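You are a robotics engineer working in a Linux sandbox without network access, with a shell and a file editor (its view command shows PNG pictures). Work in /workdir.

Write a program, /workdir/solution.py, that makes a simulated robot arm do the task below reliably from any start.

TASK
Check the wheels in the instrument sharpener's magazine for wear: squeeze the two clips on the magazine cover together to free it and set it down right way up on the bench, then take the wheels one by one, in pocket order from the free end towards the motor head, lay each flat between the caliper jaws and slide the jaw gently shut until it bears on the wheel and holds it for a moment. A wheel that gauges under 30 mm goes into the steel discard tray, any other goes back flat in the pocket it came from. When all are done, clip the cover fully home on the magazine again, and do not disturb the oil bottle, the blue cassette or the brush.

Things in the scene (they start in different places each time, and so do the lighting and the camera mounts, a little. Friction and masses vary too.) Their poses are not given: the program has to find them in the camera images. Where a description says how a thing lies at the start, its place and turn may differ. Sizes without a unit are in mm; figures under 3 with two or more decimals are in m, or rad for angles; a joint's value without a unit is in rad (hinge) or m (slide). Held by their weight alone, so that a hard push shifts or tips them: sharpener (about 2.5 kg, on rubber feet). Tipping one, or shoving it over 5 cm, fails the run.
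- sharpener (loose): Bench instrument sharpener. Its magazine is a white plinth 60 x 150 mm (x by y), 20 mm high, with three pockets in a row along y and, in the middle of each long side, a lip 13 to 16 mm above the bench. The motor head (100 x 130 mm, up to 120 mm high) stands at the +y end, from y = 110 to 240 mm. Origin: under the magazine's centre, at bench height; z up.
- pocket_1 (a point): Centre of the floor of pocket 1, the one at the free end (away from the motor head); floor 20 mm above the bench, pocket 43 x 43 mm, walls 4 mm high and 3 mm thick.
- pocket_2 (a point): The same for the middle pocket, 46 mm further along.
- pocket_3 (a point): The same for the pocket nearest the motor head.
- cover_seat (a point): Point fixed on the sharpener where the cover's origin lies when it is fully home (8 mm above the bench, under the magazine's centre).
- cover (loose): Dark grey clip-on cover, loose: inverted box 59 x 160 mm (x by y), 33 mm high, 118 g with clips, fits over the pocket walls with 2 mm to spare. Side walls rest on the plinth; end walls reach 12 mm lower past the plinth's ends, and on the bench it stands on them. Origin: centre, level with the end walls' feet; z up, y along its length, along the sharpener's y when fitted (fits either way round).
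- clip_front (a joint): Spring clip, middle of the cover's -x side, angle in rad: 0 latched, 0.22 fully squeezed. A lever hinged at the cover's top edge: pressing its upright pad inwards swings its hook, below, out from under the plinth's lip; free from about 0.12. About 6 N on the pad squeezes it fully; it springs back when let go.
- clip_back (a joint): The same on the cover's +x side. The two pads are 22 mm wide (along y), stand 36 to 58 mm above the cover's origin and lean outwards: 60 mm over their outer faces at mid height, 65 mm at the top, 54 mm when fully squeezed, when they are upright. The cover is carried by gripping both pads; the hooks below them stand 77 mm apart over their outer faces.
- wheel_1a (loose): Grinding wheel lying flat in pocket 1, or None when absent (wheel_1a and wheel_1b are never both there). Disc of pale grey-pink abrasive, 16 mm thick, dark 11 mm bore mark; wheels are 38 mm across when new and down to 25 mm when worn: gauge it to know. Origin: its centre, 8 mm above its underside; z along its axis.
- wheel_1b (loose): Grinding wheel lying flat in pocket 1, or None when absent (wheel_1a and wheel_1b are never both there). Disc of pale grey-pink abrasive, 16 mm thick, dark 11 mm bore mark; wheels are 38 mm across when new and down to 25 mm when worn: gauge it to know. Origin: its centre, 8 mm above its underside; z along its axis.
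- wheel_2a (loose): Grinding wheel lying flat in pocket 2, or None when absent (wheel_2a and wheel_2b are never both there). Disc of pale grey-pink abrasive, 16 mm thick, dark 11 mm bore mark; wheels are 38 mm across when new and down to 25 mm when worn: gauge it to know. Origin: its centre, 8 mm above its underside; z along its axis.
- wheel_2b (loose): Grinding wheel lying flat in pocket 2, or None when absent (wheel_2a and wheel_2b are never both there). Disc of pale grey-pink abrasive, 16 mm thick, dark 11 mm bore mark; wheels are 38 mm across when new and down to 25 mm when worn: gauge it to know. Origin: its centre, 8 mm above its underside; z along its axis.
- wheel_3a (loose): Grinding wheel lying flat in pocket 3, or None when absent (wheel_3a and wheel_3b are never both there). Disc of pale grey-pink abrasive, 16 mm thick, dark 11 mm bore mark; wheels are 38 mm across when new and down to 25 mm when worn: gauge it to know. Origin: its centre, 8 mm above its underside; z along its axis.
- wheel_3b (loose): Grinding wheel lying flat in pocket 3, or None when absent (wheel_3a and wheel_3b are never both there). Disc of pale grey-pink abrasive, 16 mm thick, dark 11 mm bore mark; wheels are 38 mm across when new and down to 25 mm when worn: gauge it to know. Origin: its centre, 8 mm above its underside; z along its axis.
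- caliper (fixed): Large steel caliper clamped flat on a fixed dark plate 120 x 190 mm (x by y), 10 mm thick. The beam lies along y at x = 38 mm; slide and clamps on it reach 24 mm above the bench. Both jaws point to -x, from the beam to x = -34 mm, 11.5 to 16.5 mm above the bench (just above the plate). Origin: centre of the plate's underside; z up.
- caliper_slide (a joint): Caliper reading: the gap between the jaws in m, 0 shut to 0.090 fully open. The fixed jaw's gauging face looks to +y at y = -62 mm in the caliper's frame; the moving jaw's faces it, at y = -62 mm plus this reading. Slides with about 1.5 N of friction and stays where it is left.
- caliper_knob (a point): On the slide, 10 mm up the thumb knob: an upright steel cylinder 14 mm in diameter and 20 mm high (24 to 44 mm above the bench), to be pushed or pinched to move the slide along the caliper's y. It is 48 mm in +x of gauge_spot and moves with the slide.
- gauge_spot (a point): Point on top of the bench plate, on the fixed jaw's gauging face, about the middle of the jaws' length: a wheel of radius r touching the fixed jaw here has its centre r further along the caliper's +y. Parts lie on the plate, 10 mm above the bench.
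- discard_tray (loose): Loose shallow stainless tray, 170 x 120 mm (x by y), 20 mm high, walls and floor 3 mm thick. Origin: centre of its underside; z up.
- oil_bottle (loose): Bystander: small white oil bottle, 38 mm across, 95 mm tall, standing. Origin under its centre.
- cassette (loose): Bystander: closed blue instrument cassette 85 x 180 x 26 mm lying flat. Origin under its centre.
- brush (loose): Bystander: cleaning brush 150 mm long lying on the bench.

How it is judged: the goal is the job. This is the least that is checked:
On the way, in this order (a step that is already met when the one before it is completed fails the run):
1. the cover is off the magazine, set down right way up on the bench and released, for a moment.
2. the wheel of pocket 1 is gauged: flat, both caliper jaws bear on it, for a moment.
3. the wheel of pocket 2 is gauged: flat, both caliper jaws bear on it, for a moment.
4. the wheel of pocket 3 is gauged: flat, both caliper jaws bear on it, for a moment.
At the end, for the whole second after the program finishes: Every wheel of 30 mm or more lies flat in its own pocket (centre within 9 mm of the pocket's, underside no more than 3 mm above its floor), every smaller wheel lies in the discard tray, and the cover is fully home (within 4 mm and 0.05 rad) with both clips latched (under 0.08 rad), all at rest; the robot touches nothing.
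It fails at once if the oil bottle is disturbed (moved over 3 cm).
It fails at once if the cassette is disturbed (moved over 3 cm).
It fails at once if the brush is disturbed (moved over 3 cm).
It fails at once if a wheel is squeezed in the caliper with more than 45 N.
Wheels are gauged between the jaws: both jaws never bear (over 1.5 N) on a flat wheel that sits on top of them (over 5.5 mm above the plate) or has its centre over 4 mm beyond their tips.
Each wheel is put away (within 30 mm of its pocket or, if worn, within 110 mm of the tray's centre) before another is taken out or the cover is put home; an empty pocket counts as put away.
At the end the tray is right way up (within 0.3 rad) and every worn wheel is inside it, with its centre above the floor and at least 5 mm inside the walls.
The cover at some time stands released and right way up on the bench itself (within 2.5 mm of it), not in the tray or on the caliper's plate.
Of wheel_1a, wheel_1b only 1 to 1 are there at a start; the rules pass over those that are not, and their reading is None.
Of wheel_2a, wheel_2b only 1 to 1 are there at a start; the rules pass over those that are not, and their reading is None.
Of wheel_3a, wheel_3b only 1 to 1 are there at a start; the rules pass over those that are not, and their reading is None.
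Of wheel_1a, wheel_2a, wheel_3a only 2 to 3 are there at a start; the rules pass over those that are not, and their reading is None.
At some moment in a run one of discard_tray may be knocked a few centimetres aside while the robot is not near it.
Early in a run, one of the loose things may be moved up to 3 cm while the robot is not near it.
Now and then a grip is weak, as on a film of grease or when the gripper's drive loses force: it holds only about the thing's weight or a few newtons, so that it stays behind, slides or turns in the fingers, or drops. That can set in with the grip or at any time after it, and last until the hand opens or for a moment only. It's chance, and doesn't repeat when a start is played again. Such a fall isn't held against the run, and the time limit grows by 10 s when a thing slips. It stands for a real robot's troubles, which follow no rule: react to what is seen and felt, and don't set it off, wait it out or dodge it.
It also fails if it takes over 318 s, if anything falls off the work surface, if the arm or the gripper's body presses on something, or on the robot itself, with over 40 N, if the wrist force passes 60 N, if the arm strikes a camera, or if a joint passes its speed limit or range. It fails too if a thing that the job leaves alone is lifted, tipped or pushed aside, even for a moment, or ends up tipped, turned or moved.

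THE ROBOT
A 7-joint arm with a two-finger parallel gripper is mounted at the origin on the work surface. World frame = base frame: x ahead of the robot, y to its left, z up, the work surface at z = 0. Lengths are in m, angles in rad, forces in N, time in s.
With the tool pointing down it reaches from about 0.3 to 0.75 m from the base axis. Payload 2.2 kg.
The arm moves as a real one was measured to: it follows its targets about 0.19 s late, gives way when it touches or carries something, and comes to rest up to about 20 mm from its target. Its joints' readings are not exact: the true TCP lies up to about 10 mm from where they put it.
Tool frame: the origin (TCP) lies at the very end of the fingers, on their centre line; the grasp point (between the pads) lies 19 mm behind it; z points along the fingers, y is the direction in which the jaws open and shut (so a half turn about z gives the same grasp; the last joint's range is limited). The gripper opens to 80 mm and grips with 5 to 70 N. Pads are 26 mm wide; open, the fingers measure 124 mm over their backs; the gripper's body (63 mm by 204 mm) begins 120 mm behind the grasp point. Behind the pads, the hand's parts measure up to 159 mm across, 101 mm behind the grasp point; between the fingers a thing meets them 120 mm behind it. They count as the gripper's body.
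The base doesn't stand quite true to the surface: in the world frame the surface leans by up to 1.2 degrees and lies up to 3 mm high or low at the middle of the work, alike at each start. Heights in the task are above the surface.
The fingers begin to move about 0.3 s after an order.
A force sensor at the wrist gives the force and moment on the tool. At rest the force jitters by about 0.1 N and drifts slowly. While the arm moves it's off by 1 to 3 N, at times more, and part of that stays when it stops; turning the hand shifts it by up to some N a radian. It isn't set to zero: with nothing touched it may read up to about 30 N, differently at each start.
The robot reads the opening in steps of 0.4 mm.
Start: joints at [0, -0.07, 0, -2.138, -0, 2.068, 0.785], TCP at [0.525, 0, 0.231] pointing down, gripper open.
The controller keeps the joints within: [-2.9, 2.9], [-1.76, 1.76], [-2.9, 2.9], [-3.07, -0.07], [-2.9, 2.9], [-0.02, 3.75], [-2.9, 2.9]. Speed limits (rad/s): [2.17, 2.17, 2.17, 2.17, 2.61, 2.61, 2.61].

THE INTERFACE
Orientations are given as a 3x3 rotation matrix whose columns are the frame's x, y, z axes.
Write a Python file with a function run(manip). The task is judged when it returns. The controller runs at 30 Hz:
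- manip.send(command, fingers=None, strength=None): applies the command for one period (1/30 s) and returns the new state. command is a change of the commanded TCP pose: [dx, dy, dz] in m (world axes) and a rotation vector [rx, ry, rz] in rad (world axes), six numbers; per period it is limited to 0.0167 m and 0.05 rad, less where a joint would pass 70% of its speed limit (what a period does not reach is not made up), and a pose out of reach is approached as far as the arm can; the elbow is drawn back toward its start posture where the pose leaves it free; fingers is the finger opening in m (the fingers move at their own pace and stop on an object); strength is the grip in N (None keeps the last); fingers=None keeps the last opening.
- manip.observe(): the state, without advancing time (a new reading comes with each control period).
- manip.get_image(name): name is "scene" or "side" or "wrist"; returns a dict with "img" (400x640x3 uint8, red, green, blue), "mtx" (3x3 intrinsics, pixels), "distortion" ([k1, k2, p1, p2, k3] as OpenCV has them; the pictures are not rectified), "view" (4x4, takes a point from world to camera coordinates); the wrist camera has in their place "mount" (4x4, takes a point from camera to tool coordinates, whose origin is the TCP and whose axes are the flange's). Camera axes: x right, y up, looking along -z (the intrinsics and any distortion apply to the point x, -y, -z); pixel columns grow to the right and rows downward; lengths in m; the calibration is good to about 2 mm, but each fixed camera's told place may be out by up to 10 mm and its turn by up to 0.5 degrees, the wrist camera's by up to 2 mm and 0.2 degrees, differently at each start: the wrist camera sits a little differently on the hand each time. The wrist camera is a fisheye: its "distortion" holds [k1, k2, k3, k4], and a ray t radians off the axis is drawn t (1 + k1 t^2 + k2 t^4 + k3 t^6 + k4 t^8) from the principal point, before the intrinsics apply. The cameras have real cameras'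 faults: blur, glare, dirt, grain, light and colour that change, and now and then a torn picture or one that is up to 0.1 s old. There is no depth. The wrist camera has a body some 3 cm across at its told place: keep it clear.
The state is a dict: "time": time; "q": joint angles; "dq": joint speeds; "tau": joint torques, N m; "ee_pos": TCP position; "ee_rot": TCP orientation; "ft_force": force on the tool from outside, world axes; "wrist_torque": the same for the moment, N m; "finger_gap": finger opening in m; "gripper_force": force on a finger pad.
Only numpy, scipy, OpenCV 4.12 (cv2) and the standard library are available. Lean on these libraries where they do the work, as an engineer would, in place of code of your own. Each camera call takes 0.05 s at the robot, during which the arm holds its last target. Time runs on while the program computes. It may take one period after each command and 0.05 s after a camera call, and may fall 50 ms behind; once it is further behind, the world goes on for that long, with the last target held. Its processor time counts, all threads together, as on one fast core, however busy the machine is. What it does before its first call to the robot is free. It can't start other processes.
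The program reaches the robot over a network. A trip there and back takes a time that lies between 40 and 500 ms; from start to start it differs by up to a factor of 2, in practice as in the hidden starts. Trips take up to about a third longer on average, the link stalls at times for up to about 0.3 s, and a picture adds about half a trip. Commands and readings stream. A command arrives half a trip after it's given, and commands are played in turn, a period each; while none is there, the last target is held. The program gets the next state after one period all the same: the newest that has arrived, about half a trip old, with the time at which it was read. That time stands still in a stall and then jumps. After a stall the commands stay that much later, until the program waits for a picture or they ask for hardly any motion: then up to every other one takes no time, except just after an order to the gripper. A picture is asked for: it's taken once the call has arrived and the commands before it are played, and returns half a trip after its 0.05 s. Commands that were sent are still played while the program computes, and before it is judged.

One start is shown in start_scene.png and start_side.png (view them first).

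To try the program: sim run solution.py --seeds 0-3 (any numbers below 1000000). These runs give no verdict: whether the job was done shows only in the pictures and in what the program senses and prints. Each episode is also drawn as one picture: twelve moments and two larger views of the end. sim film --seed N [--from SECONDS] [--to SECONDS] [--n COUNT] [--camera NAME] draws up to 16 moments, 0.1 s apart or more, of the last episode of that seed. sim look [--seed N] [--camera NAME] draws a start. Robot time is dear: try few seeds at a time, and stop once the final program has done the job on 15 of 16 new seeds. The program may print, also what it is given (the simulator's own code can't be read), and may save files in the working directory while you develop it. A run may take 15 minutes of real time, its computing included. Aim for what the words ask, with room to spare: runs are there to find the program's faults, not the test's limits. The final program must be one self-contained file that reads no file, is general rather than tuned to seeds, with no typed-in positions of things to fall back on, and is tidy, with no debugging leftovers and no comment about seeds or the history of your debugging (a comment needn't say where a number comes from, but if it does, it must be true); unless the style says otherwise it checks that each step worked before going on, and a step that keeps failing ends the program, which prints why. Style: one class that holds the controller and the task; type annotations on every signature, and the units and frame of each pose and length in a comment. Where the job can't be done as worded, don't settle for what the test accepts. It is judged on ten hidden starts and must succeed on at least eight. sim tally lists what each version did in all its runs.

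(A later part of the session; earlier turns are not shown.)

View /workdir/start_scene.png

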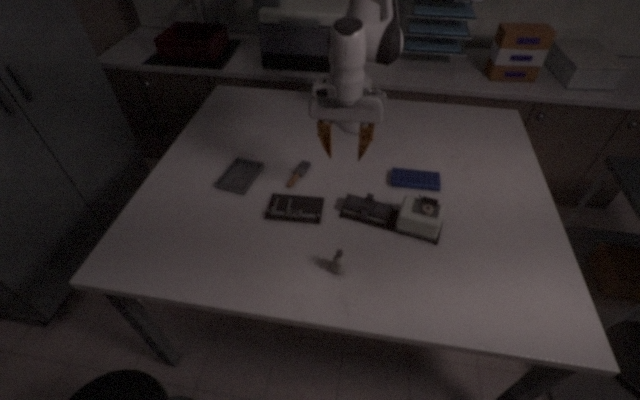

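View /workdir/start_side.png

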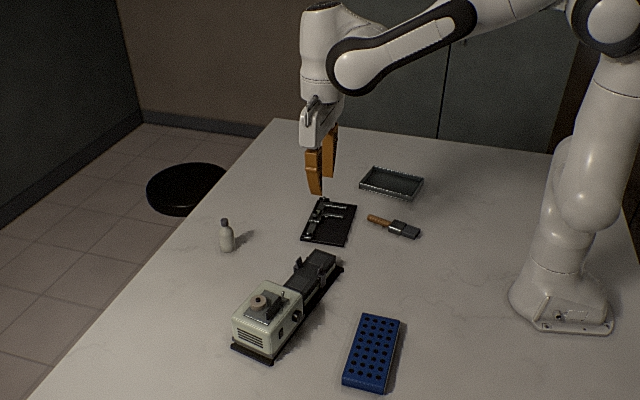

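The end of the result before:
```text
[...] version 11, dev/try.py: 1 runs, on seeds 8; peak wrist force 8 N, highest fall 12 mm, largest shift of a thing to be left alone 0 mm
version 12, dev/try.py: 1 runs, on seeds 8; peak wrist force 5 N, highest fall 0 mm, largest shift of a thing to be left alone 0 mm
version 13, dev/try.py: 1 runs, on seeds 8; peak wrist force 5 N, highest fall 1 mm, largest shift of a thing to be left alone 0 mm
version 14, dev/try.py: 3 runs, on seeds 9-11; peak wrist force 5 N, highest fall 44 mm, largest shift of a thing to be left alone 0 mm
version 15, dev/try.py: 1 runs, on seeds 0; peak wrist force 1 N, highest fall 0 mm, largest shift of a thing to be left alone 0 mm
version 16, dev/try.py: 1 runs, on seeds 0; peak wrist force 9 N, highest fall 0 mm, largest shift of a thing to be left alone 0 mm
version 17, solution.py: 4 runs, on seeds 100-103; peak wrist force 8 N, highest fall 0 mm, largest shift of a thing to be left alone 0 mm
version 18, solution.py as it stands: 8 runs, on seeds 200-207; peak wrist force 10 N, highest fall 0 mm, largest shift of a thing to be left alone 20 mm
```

```bash
cd /workdir; ls -lat | head -30; sim --help; sim tally --help; ls -t /tmp/bash_jobs.*/ | head -20; grep -l "seed 20[0-7]" /tmp/bash_jobs.*/*/stdout | head
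```

```text
total 860
drwxr-xr-x  2 agent agent   4096 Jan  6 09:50 pics
-rw-r--r--  1 agent agent  80099 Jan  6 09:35 solution.py
drwxr-xr-x  3 agent agent   4096 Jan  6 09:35 dev
drwxr-xr-x  4 agent agent   4096 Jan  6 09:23 .
drwxr-xr-x 23 root  root    4096 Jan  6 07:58 ..
-rw-r--r--  1 agent agent 341963 Jan  1  1970 start_scene.png
-rw-r--r--  1 agent agent 436265 Jan  1  1970 start_side.png
usage: sim [-h] {run,look,film,tally} ...

positional arguments:
  {run,look,film,tally}

options:
  -h, --help            show this help message and exit
usage: sim tally [-h] [program]

positional arguments:
  program

options:
  -h, --help  show this help message and exit
98ef7ae98d81
```

```bash
cd /workdir; ls -lat pics | head -30; sim tally solution.py; cat dev/ends.py
```

```text
total 80476
-rw-r--r-- 1 agent agent 1740770 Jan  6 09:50 film_36_207.png
drwxr-xr-x 2 agent agent    4096 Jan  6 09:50 .
-rw-r--r-- 1 agent agent 1848676 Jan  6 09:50 film_36_206.png
-rw-r--r-- 1 agent agent 1825818 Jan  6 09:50 film_36_205.png
-rw-r--r-- 1 agent agent 1777791 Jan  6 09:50 film_36_204.png
-rw-r--r-- 1 agent agent 1904072 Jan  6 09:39 film_32_203.png
-rw-r--r-- 1 agent agent 1867632 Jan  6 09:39 film_32_202.png
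-rw-r--r-- 1 agent agent 1891397 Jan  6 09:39 film_32_201.png
-rw-r--r-- 1 agent agent 1843393 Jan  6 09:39 film_32_200.png
-rw-r--r-- 1 agent agent 1757453 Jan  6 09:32 film_28_103.png
-rw-r--r-- 1 agent agent 1881462 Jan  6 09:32 film_28_102.png
-rw-r--r-- 1 agent agent 1920523 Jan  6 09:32 film_28_101.png
-rw-r--r-- 1 agent agent 1885799 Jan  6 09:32 film_28_100.png
-rw-r--r-- 1 agent agent 1806898 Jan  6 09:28 film_24_0.png
-rw-r--r-- 1 agent agent 1655832 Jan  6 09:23 film_23_0.png
drwxr-xr-x 4 agent agent    4096 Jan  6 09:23 ..
-rw-r--r-- 1 agent agent 1886021 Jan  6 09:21 film_22_11.png
-rw-r--r-- 1 agent agent 1865429 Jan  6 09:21 film_22_10.png
-rw-r--r-- 1 agent agent 1861213 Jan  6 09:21 film_22_9.png
-rw-r--r-- 1 agent agent 1917243 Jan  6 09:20 film_19_8.png
-rw-r--r-- 1 agent agent 1937060 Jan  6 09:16 film_18_8.png
-rw-r--r-- 1 agent agent 1919889 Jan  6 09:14 film_17_8.png
-rw-r--r-- 1 agent agent 1368678 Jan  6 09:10 part_1_7.png
-rw-r--r-- 1 agent agent 1907492 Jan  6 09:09 film_16_8.png
-rw-r--r-- 1 agent agent 1787746 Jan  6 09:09 film_16_7.png
-rw-r--r-- 1 agent agent 1868707 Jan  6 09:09 film_16_6.png
-rw-r--r-- 1 agent agent 1250554 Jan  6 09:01 part_0_4.png
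-rw-r--r-- 1 agent agent 1626607 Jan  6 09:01 film_13_6.png
-rw-r--r-- 1 agent agent 1897847 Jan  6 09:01 film_13_5.png
versions 1-6: 6 runs
version 7, dev/try.py: 1 runs, on seeds 2; peak wrist force 8 N, highest fall 0 mm, largest shift of a thing to be left alone 0 mm
version 8, dev/try.py: 3 runs, on seeds 3-5; peak wrist force 8 N, highest fall 0 mm, largest shift of a thing to be left alone 0 mm
version 9, dev/try.py: 3 runs, on seeds 4-6; peak wrist force 8 N, highest fall 80 mm, largest shift of a thing to be left alone 0 mm
version 10, dev/try.py: 3 runs, on seeds 6-8; peak wrist force 8 N, highest fall 78 mm, largest shift of a thing to be left alone 2 mm
version 11, dev/try.py: 1 runs, on seeds 8; peak wrist force 8 N, highest fall 12 mm, largest shift of a thing to be left alone 0 mm
version 12, dev/try.py: 1 runs, on seeds 8; peak wrist force 5 N, highest fall 0 mm, largest shift of a thing to be left alone 0 mm
version 13, dev/try.py: 1 runs, on seeds 8; peak wrist force 5 N, highest fall 1 mm, largest shift of a thing to be left alone 0 mm
version 14, dev/try.py: 3 runs, on seeds 9-11; peak wrist force 5 N, highest fall 44 mm, largest shift of a thing to be left alone 0 mm
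version 15, dev/try.py: 1 runs, on seeds 0; peak wrist force 1 N, highest fall 0 mm, largest shift of a thing to be left alone 0 mm
version 16, dev/try.py: 1 runs, on seeds 0; peak wrist force 9 N, highest fall 0 mm, largest shift of a thing to be left alone 0 mm
version 17, solution.py: 4 runs, on seeds 100-103; peak wrist force 8 N, highest fall 0 mm, largest shift of a thing to be left alone 0 mm
version 18, solution.py as it stands: 8 runs, on seeds 200-207; peak wrist force 10 N, highest fall 0 mm, largest shift of a thing to be left alone 20 mm
import sys,glob,cv2,numpy as np,os
ims=[]
for s in sys.argv[1:]:
    f=max(glob.glob(f'/workdir/pics/film_*_{s}.png'),key=os.path.getmtime);a=cv2.imread(f)
    g=np.percentile(a,99);a=np.uint8(np.clip(255*(a/g)**0.75,0,255))
    # last four scene moments (enlarged centre) over the two end views
    top=np.hstack([cv2.resize(a[450+55:450+185,x+70:x+250],(300,217),interpolation=cv2.INTER_CUBIC) for x in (0,300,600,900)])
    b=np.vstack([top,a[675:]]);cv2.putText(b,s,(5,25),0,0.9,(0,0,255),2);ims.append(cv2.resize(b,None,fx=0.83,fy=0.83,interpolation=cv2.INTER_AREA))
while len(ims)%2: ims.append(ims[0]*0)
cv2.imwrite('/workdir/dev/m1.png',np.vstack([np.hstack(ims[i:i+2]) for i in range(0,len(ims),2)]))
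```

```bash
cd /workdir/dev; cat > drift.py <<'E'
import sys,glob,cv2,numpy as np,os
ims=[]
for s in sys.argv[1:]:
    f=max(glob.glob(f'/workdir/pics/film_*_{s}.png'),key=os.path.getmtime);a=cv2.imread(f)
    A=a[0:225,0:300];B=a[450:675,900:1200]
    g=lambda x:cv2.cvtColor(x,cv2.COLOR_BGR2GRAY).astype(float)
    A,B=g(A),g(B);A=A/np.median(A)*170;B=B/np.median(B)*170
    o=np.uint8(np.clip(np.dstack([B,B,A]),0,255))[50:190,50:270]
    o=cv2.resize(o,None,fx=3,fy=3,interpolation=cv2.INTER_CUBIC);cv2.putText(o,s,(5,25),0,0.9,(0,0,255),2);ims.append(o)
while len(ims)%3: ims.append(ims[0]*0)
cv2.imwrite('/workdir/dev/m2.png',np.vstack([np.hstack(ims[i:i+3]) for i in range(0,len(ims),3)]))
E
python3 drift.py 200 201 202 203 204 205 206 207
```

View /workdir/dev/m2.png

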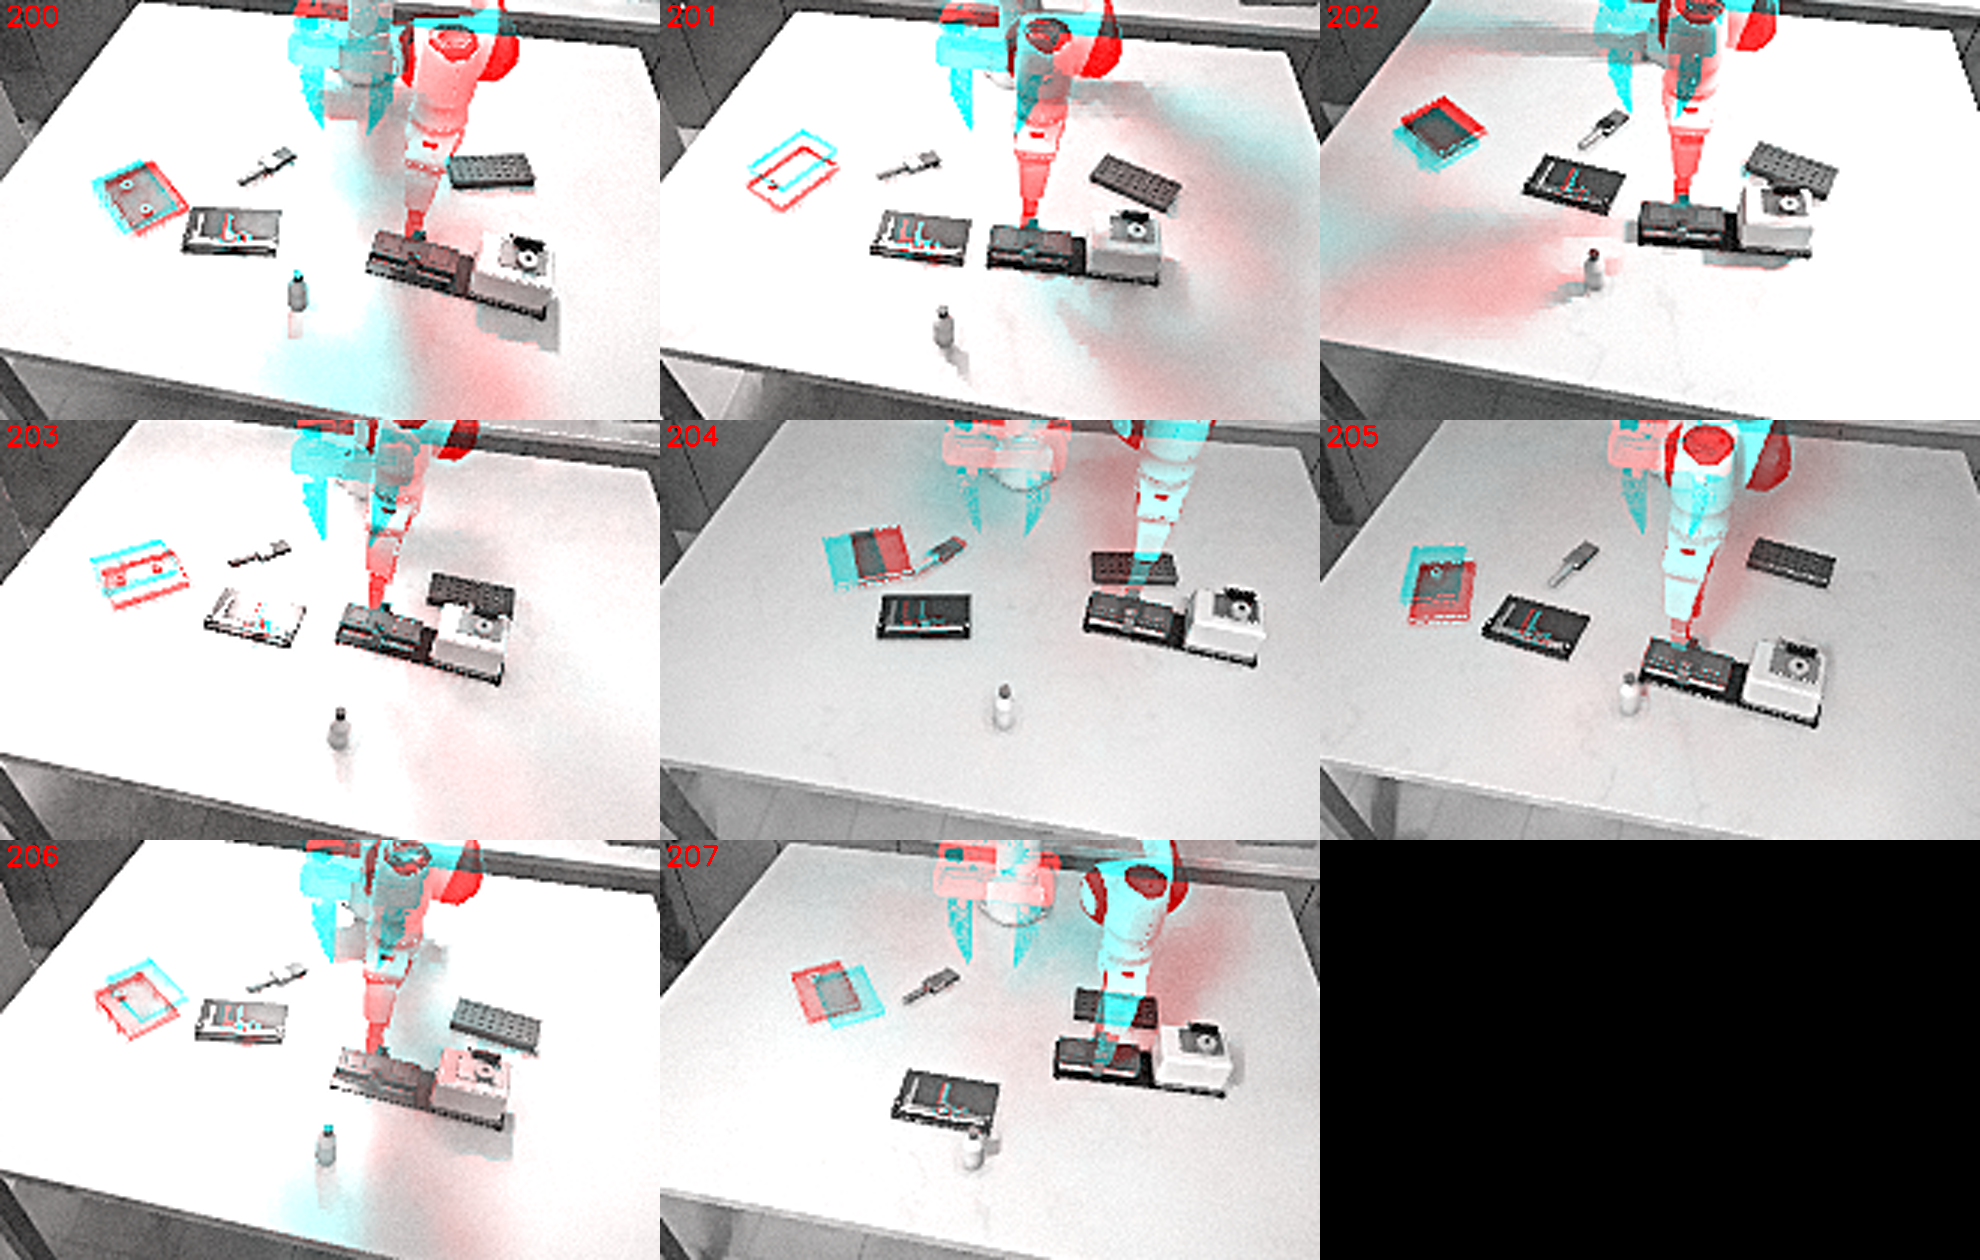

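```bash
cd /workdir; sim film --seed 204 --from 0 --to 216 --n 16 --camera scene
```

```text
picture: /workdir/pics/part_2_204.png
```

View /workdir/pics/part_2_204.png

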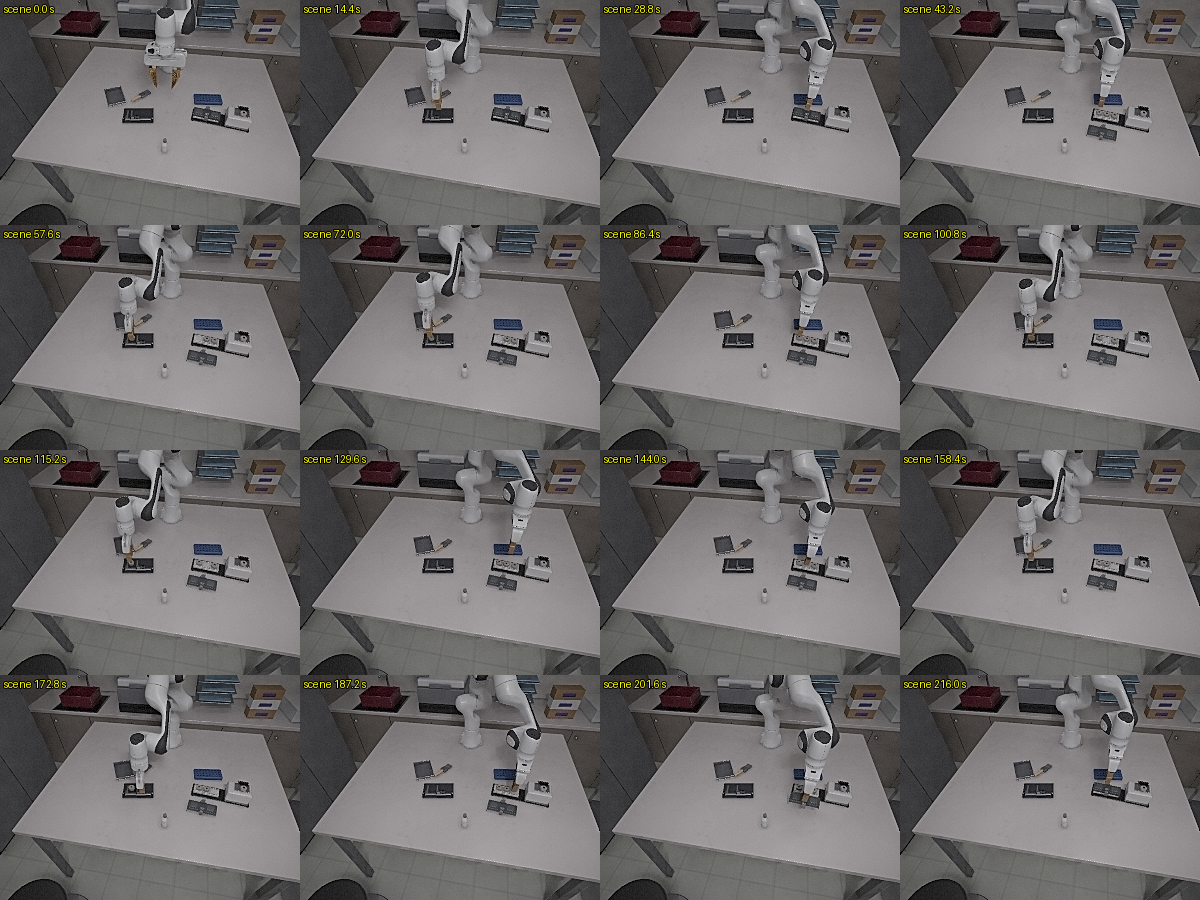

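```bash
cd /workdir; sim film --seed 204 --from 43 --to 58 --n 16 --camera scene; python3 - <<'E'
import cv2,numpy as np,glob,os
f=max(glob.glob('/workdir/pics/part_*_204.png'),key=os.path.getmtime);a=cv2.imread(f)
t=[]
for r in range(4):
  t.append(np.hstack([np.vstack([cv2.resize(a[r*225:r*225+14,c*300:c*300+160],None,fx=3,fy=2),cv2.resize(a[r*225+50:r*225+140,c*300+90:c*300+250],None,fx=3,fy=3,interpolation=cv2.INTER_CUBIC)]) for c in range(4)]))
cv2.imwrite('/workdir/dev/m2.png',np.uint8(np.clip(np.vstack(t)*1.5,0,255)))
E
```

View /workdir/dev/m2.png

```text
picture: /workdir/pics/part_3_204.png
```

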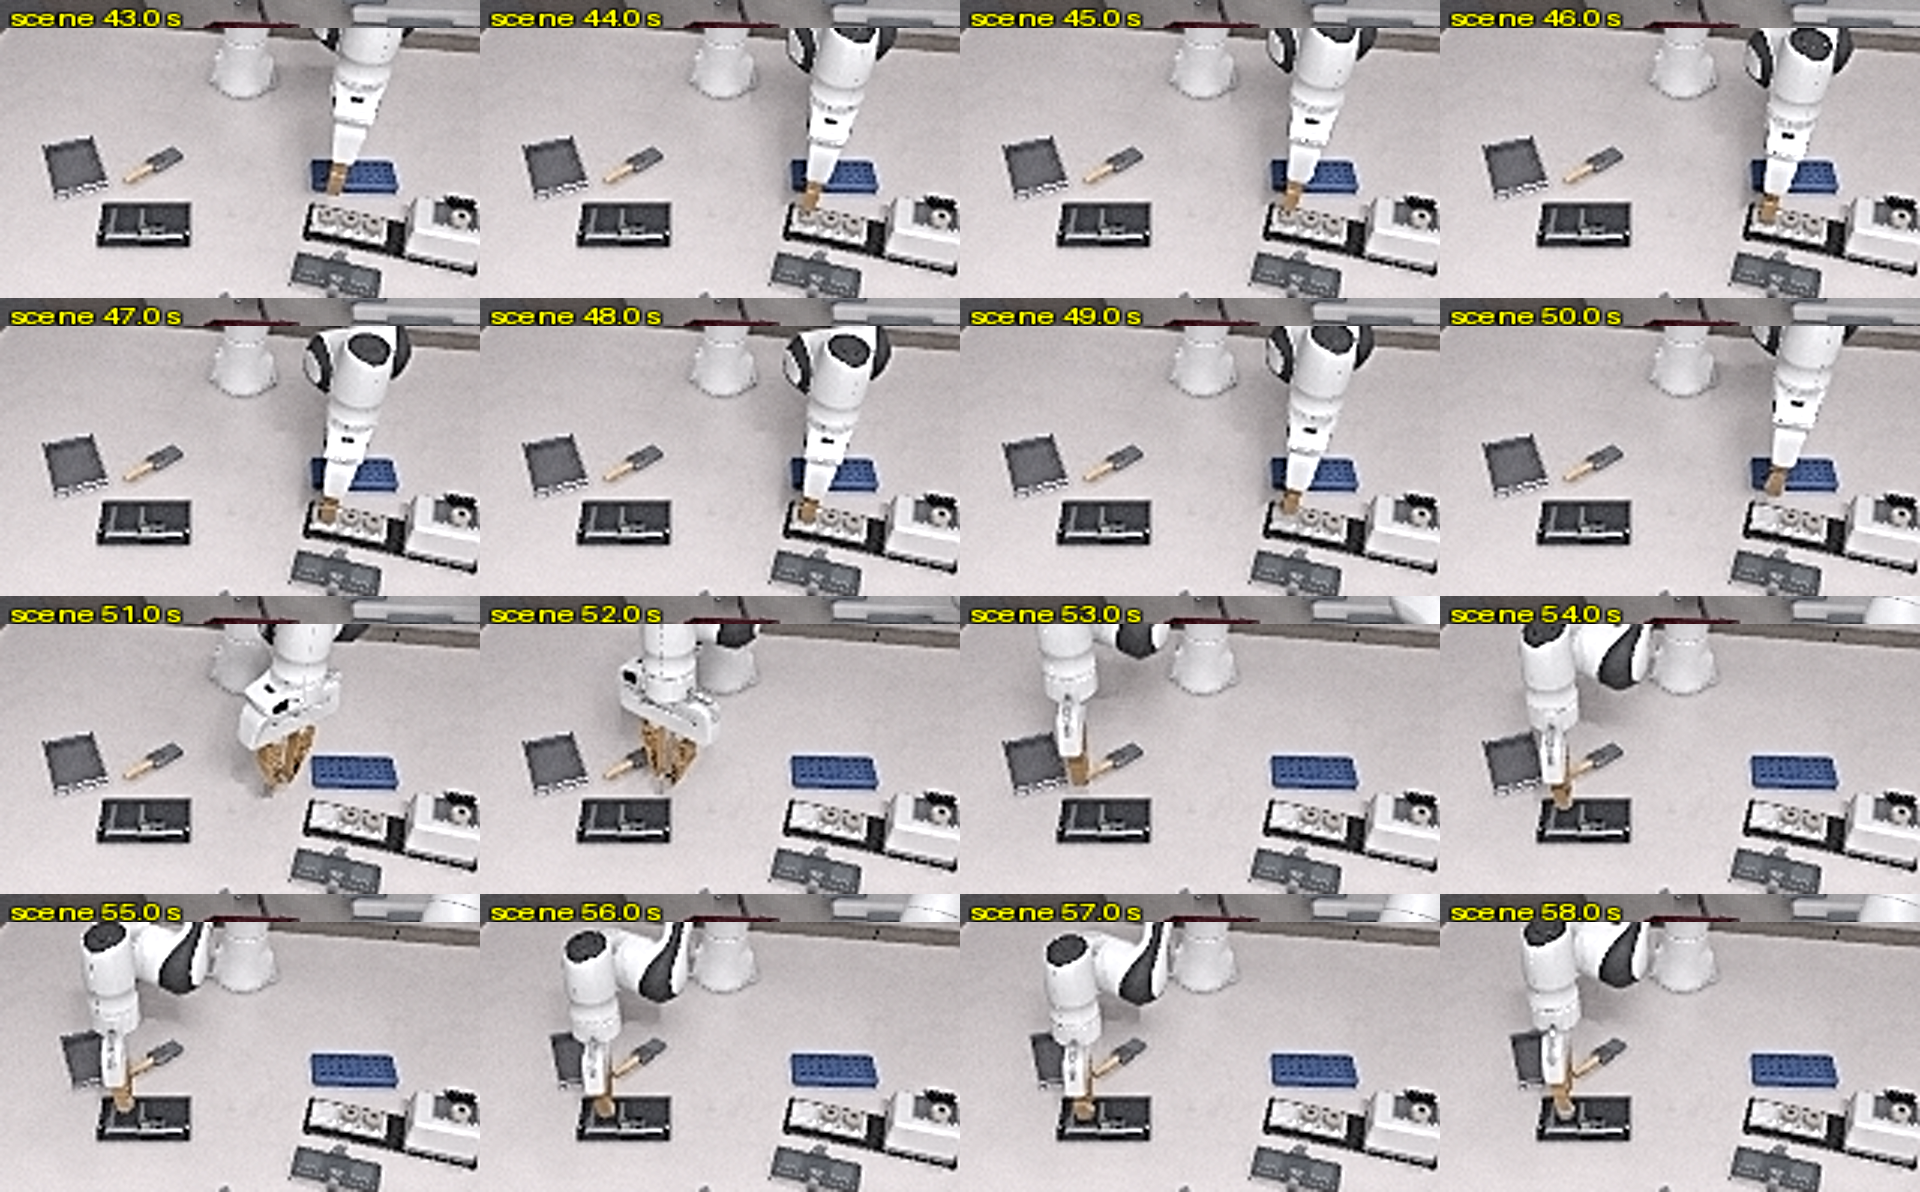

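```bash
cd /workdir; sim film --seed 204 --from 53.6 --to 56.4 --n 8 --camera side; python3 - <<'E'
import cv2,numpy as np,glob,os
f=max(glob.glob('/workdir/pics/part_*_204.png'),key=os.path.getmtime);a=cv2.imread(f);print(a.shape)
cv2.imwrite('/workdir/dev/m2.png',np.uint8(np.clip(cv2.resize(a,None,fx=1.6,fy=1.6,interpolation=cv2.INTER_CUBIC)*1.4,0,255)))
E
```

View /workdir/dev/m2.png

```text
picture: /workdir/pics/part_4_204.png
(900, 1200, 3)
```

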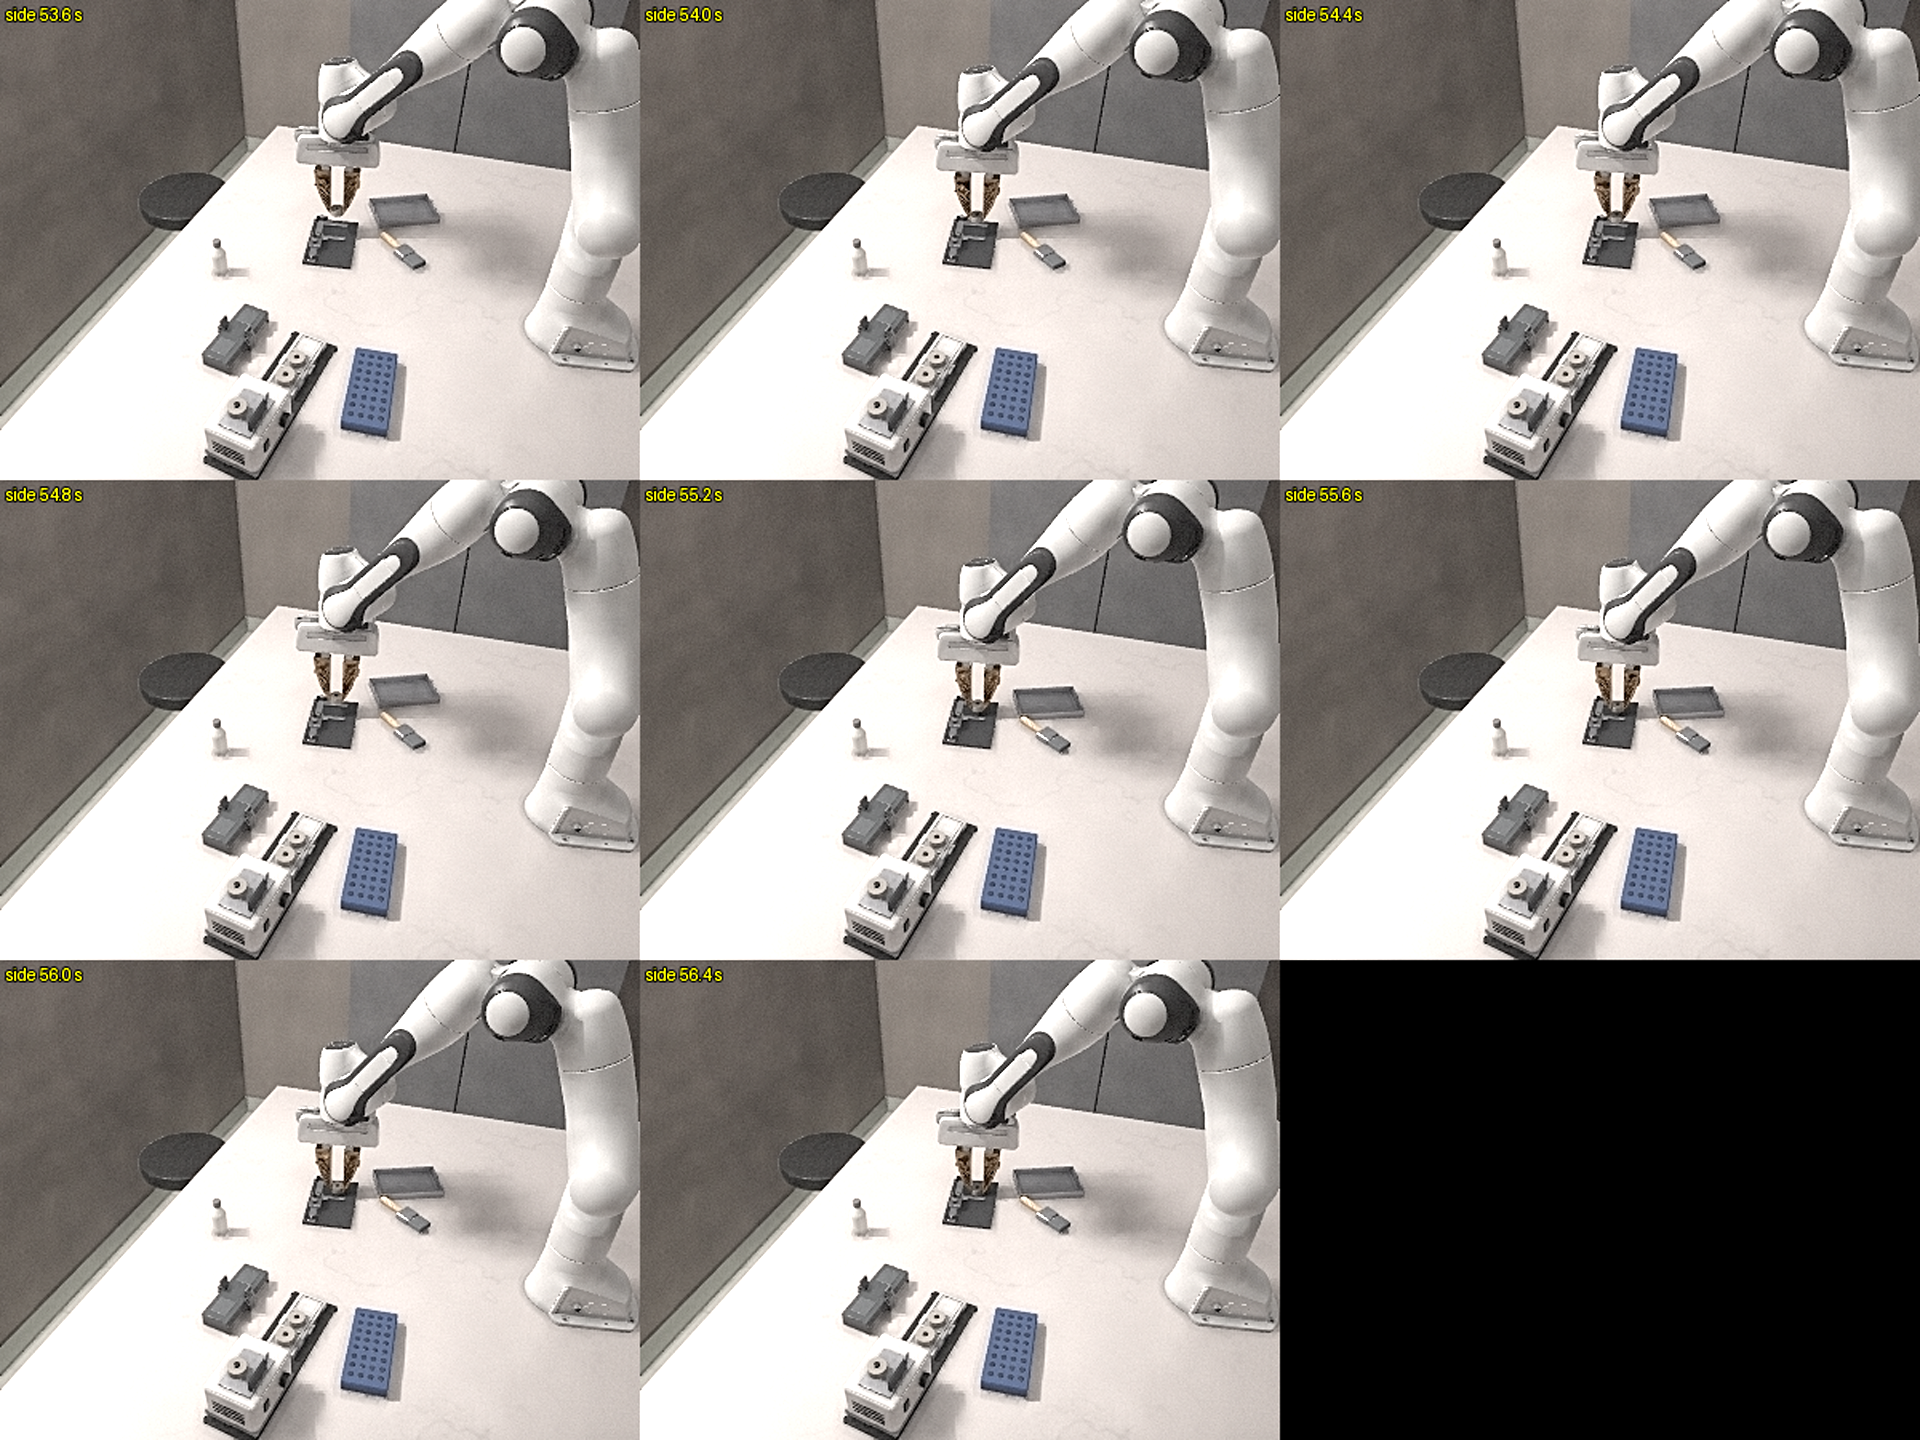

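```bash
cd /workdir; cat dev/tail.py; cat dev/show.py; sim film --seed 207 --from 165 --to 205 --n 16 --camera wrist; cp $(ls -t pics/part_*_207.png | head -1) dev/m2.png
```

View /workdir/dev/m2.png

```text


# ---- development harness: logs pictures, fits and states ----
import pickle as _pk, sys as _sys, traceback as _tb, hashlib as _hl
np.set_printoptions(precision=3, suppress=True, linewidth=200)
_LOG = dict(pics=[], steps=[], fits=[], said=[])
_refine0, _run0 = refine, run
def refine(view, shape, start, slack, reach=6.0):
    f = _refine0(view, shape, start, slack, reach)
    name = next((k for k, v in globals().items() if v is shape), '?')
    _LOG['fits'].append((len(_LOG['pics']) - 1, name, start.copy(), f.pose.copy(), f.score, view.camera.copy(), f.contrast))
    return f
_search0 = search
def search(view, shape, *a, **k):
    f = _search0(view, shape, *a, **k)
    if shape is TRAY: _LOG['fits'].append((len(_LOG['pics']) - 1, 'TRAY', f.pose.copy(), f.pose.copy(), f.score, view.camera.copy(), f.score))
    return f
_init0 = WheelCheck.__init__
def _init(self, m):
    m.job = self; _init0(self, m)
WheelCheck.__init__ = _init
class _M:
    def __init__(s, m): s.m = m; s.job = None
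    def observe(s): return s.m.observe()
    def send(s, c, fingers=None, strength=None):
        if _INJECT: fingers, strength = _INJECT(s.job, fingers, strength)
        st = s.m.send(c, fingers=fingers, strength=strength)
        _LOG['steps'].append((st, s.job.reference.copy(), s.job.command.copy(), s.job.bias.copy(), fingers)); return st
    def get_image(s, n):
        im = s.m.get_image(n); f = _sys._getframe(1); w = []
        while f and len(w) < 5: w.append(f.f_code.co_name); f = f.f_back
        _LOG['pics'].append((n, im, s.m.observe(), '<'.join(w[1:]), getattr(s.job, 'lean', np.zeros(2)).copy())); return im
_INJECT = None
def run(manip):
    try: _run0(_M(manip))
    except Exception: print(_tb.format_exc())
    finally:
        _LOG['end'] = [manip.get_image(n) for n in ('side',)]
        key = _hl.md5(_LOG['pics'][0][1]['mount'].tobytes()).hexdigest()[:4]
        import os
        n = len(os.listdir('dev/logs')); fn = f'dev/logs/{n:03d}_{key}.pkl'
        while os.path.exists(fn): fn = fn[:-4] + 'x.pkl'
        for p in _LOG['pics']: p[1]['img'] = cv2.imencode('.png', p[1]['img'], [cv2.IMWRITE_PNG_COMPRESSION, 1])[1]
        _LOG['steps'] = _LOG['steps'][::2]
        _pk.dump(_LOG, open(fn, 'wb')); print('log', fn)
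from dv import *
import glob,importlib
sys.path.insert(0,'/workdir');import solution as S
def load(n):
    L=load0(n)
    for p in L['pics']:
        if p[1]['img'].ndim<3: p[1]['img']=cv2.imdecode(p[1]['img'],1)
    return L
def load0(n): return pickle.load(open(sorted(glob.glob(f'/workdir/dev/logs/{int(n):03d}_*.pkl'))[0] if str(n).isdigit() else glob.glob(f'/workdir/dev/logs/{n}*')[0],'rb'))
def view(L,i):
    n,im,s,who,lean=L['pics'][i];v=mk(S,im,s);f=[x for x in L['fits'] if x[0]==i]
    if f: v=v._replace(camera=f[-1][5])
    return v,f
if __name__=='__main__':
    L=load(sys.argv[1])
    if len(sys.argv)==2:
        for i,p in enumerate(L['pics']):
            print(i,round(p[2]['time'],1),p[3],p[4].round(3),{k:round(float(max(x[4] for x in L["fits"] if x[0]==i and x[1]==k)),2) for k in dict.fromkeys(x[1] for x in L["fits"] if x[0]==i)})
    else:
        ids=eval(sys.argv[2]);k=float(sys.argv[3]) if len(sys.argv)>3 else 1;ims=[]
        for i in ids:
            v,f=view(L,i);last={x[1]:x for x in sorted(f,key=lambda x:x[-1] if len(x)>6 else x[4]) if hasattr(S,x[1])}
            if 'CALIPER' in last: last.pop('PLATE',None)
            a=overlay(S,v,[(getattr(S,n),x[3]) for n,x in last.items()] if len(sys.argv)<5 else [],crop=False,k=2)
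            a=cv2.resize(a[100:1000,330:1440] if k>0 else a,None,fx=abs(k)/2,fy=abs(k)/2,interpolation=cv2.INTER_AREA)
            cv2.putText(a,f"{i} t={L['pics'][i][2]['time']:.1f} "+' '.join(f'{n[:6]}:{x[4]:.2f}' for n,x in last.items()),(5,18),0,0.5,(255,0,0),1);ims.append(a)
        cv2.imwrite('/workdir/dev/m1.png',tile(ims,max(1,int(2000/ims[0].shape[1]))))
picture: /workdir/pics/part_5_207.png
```

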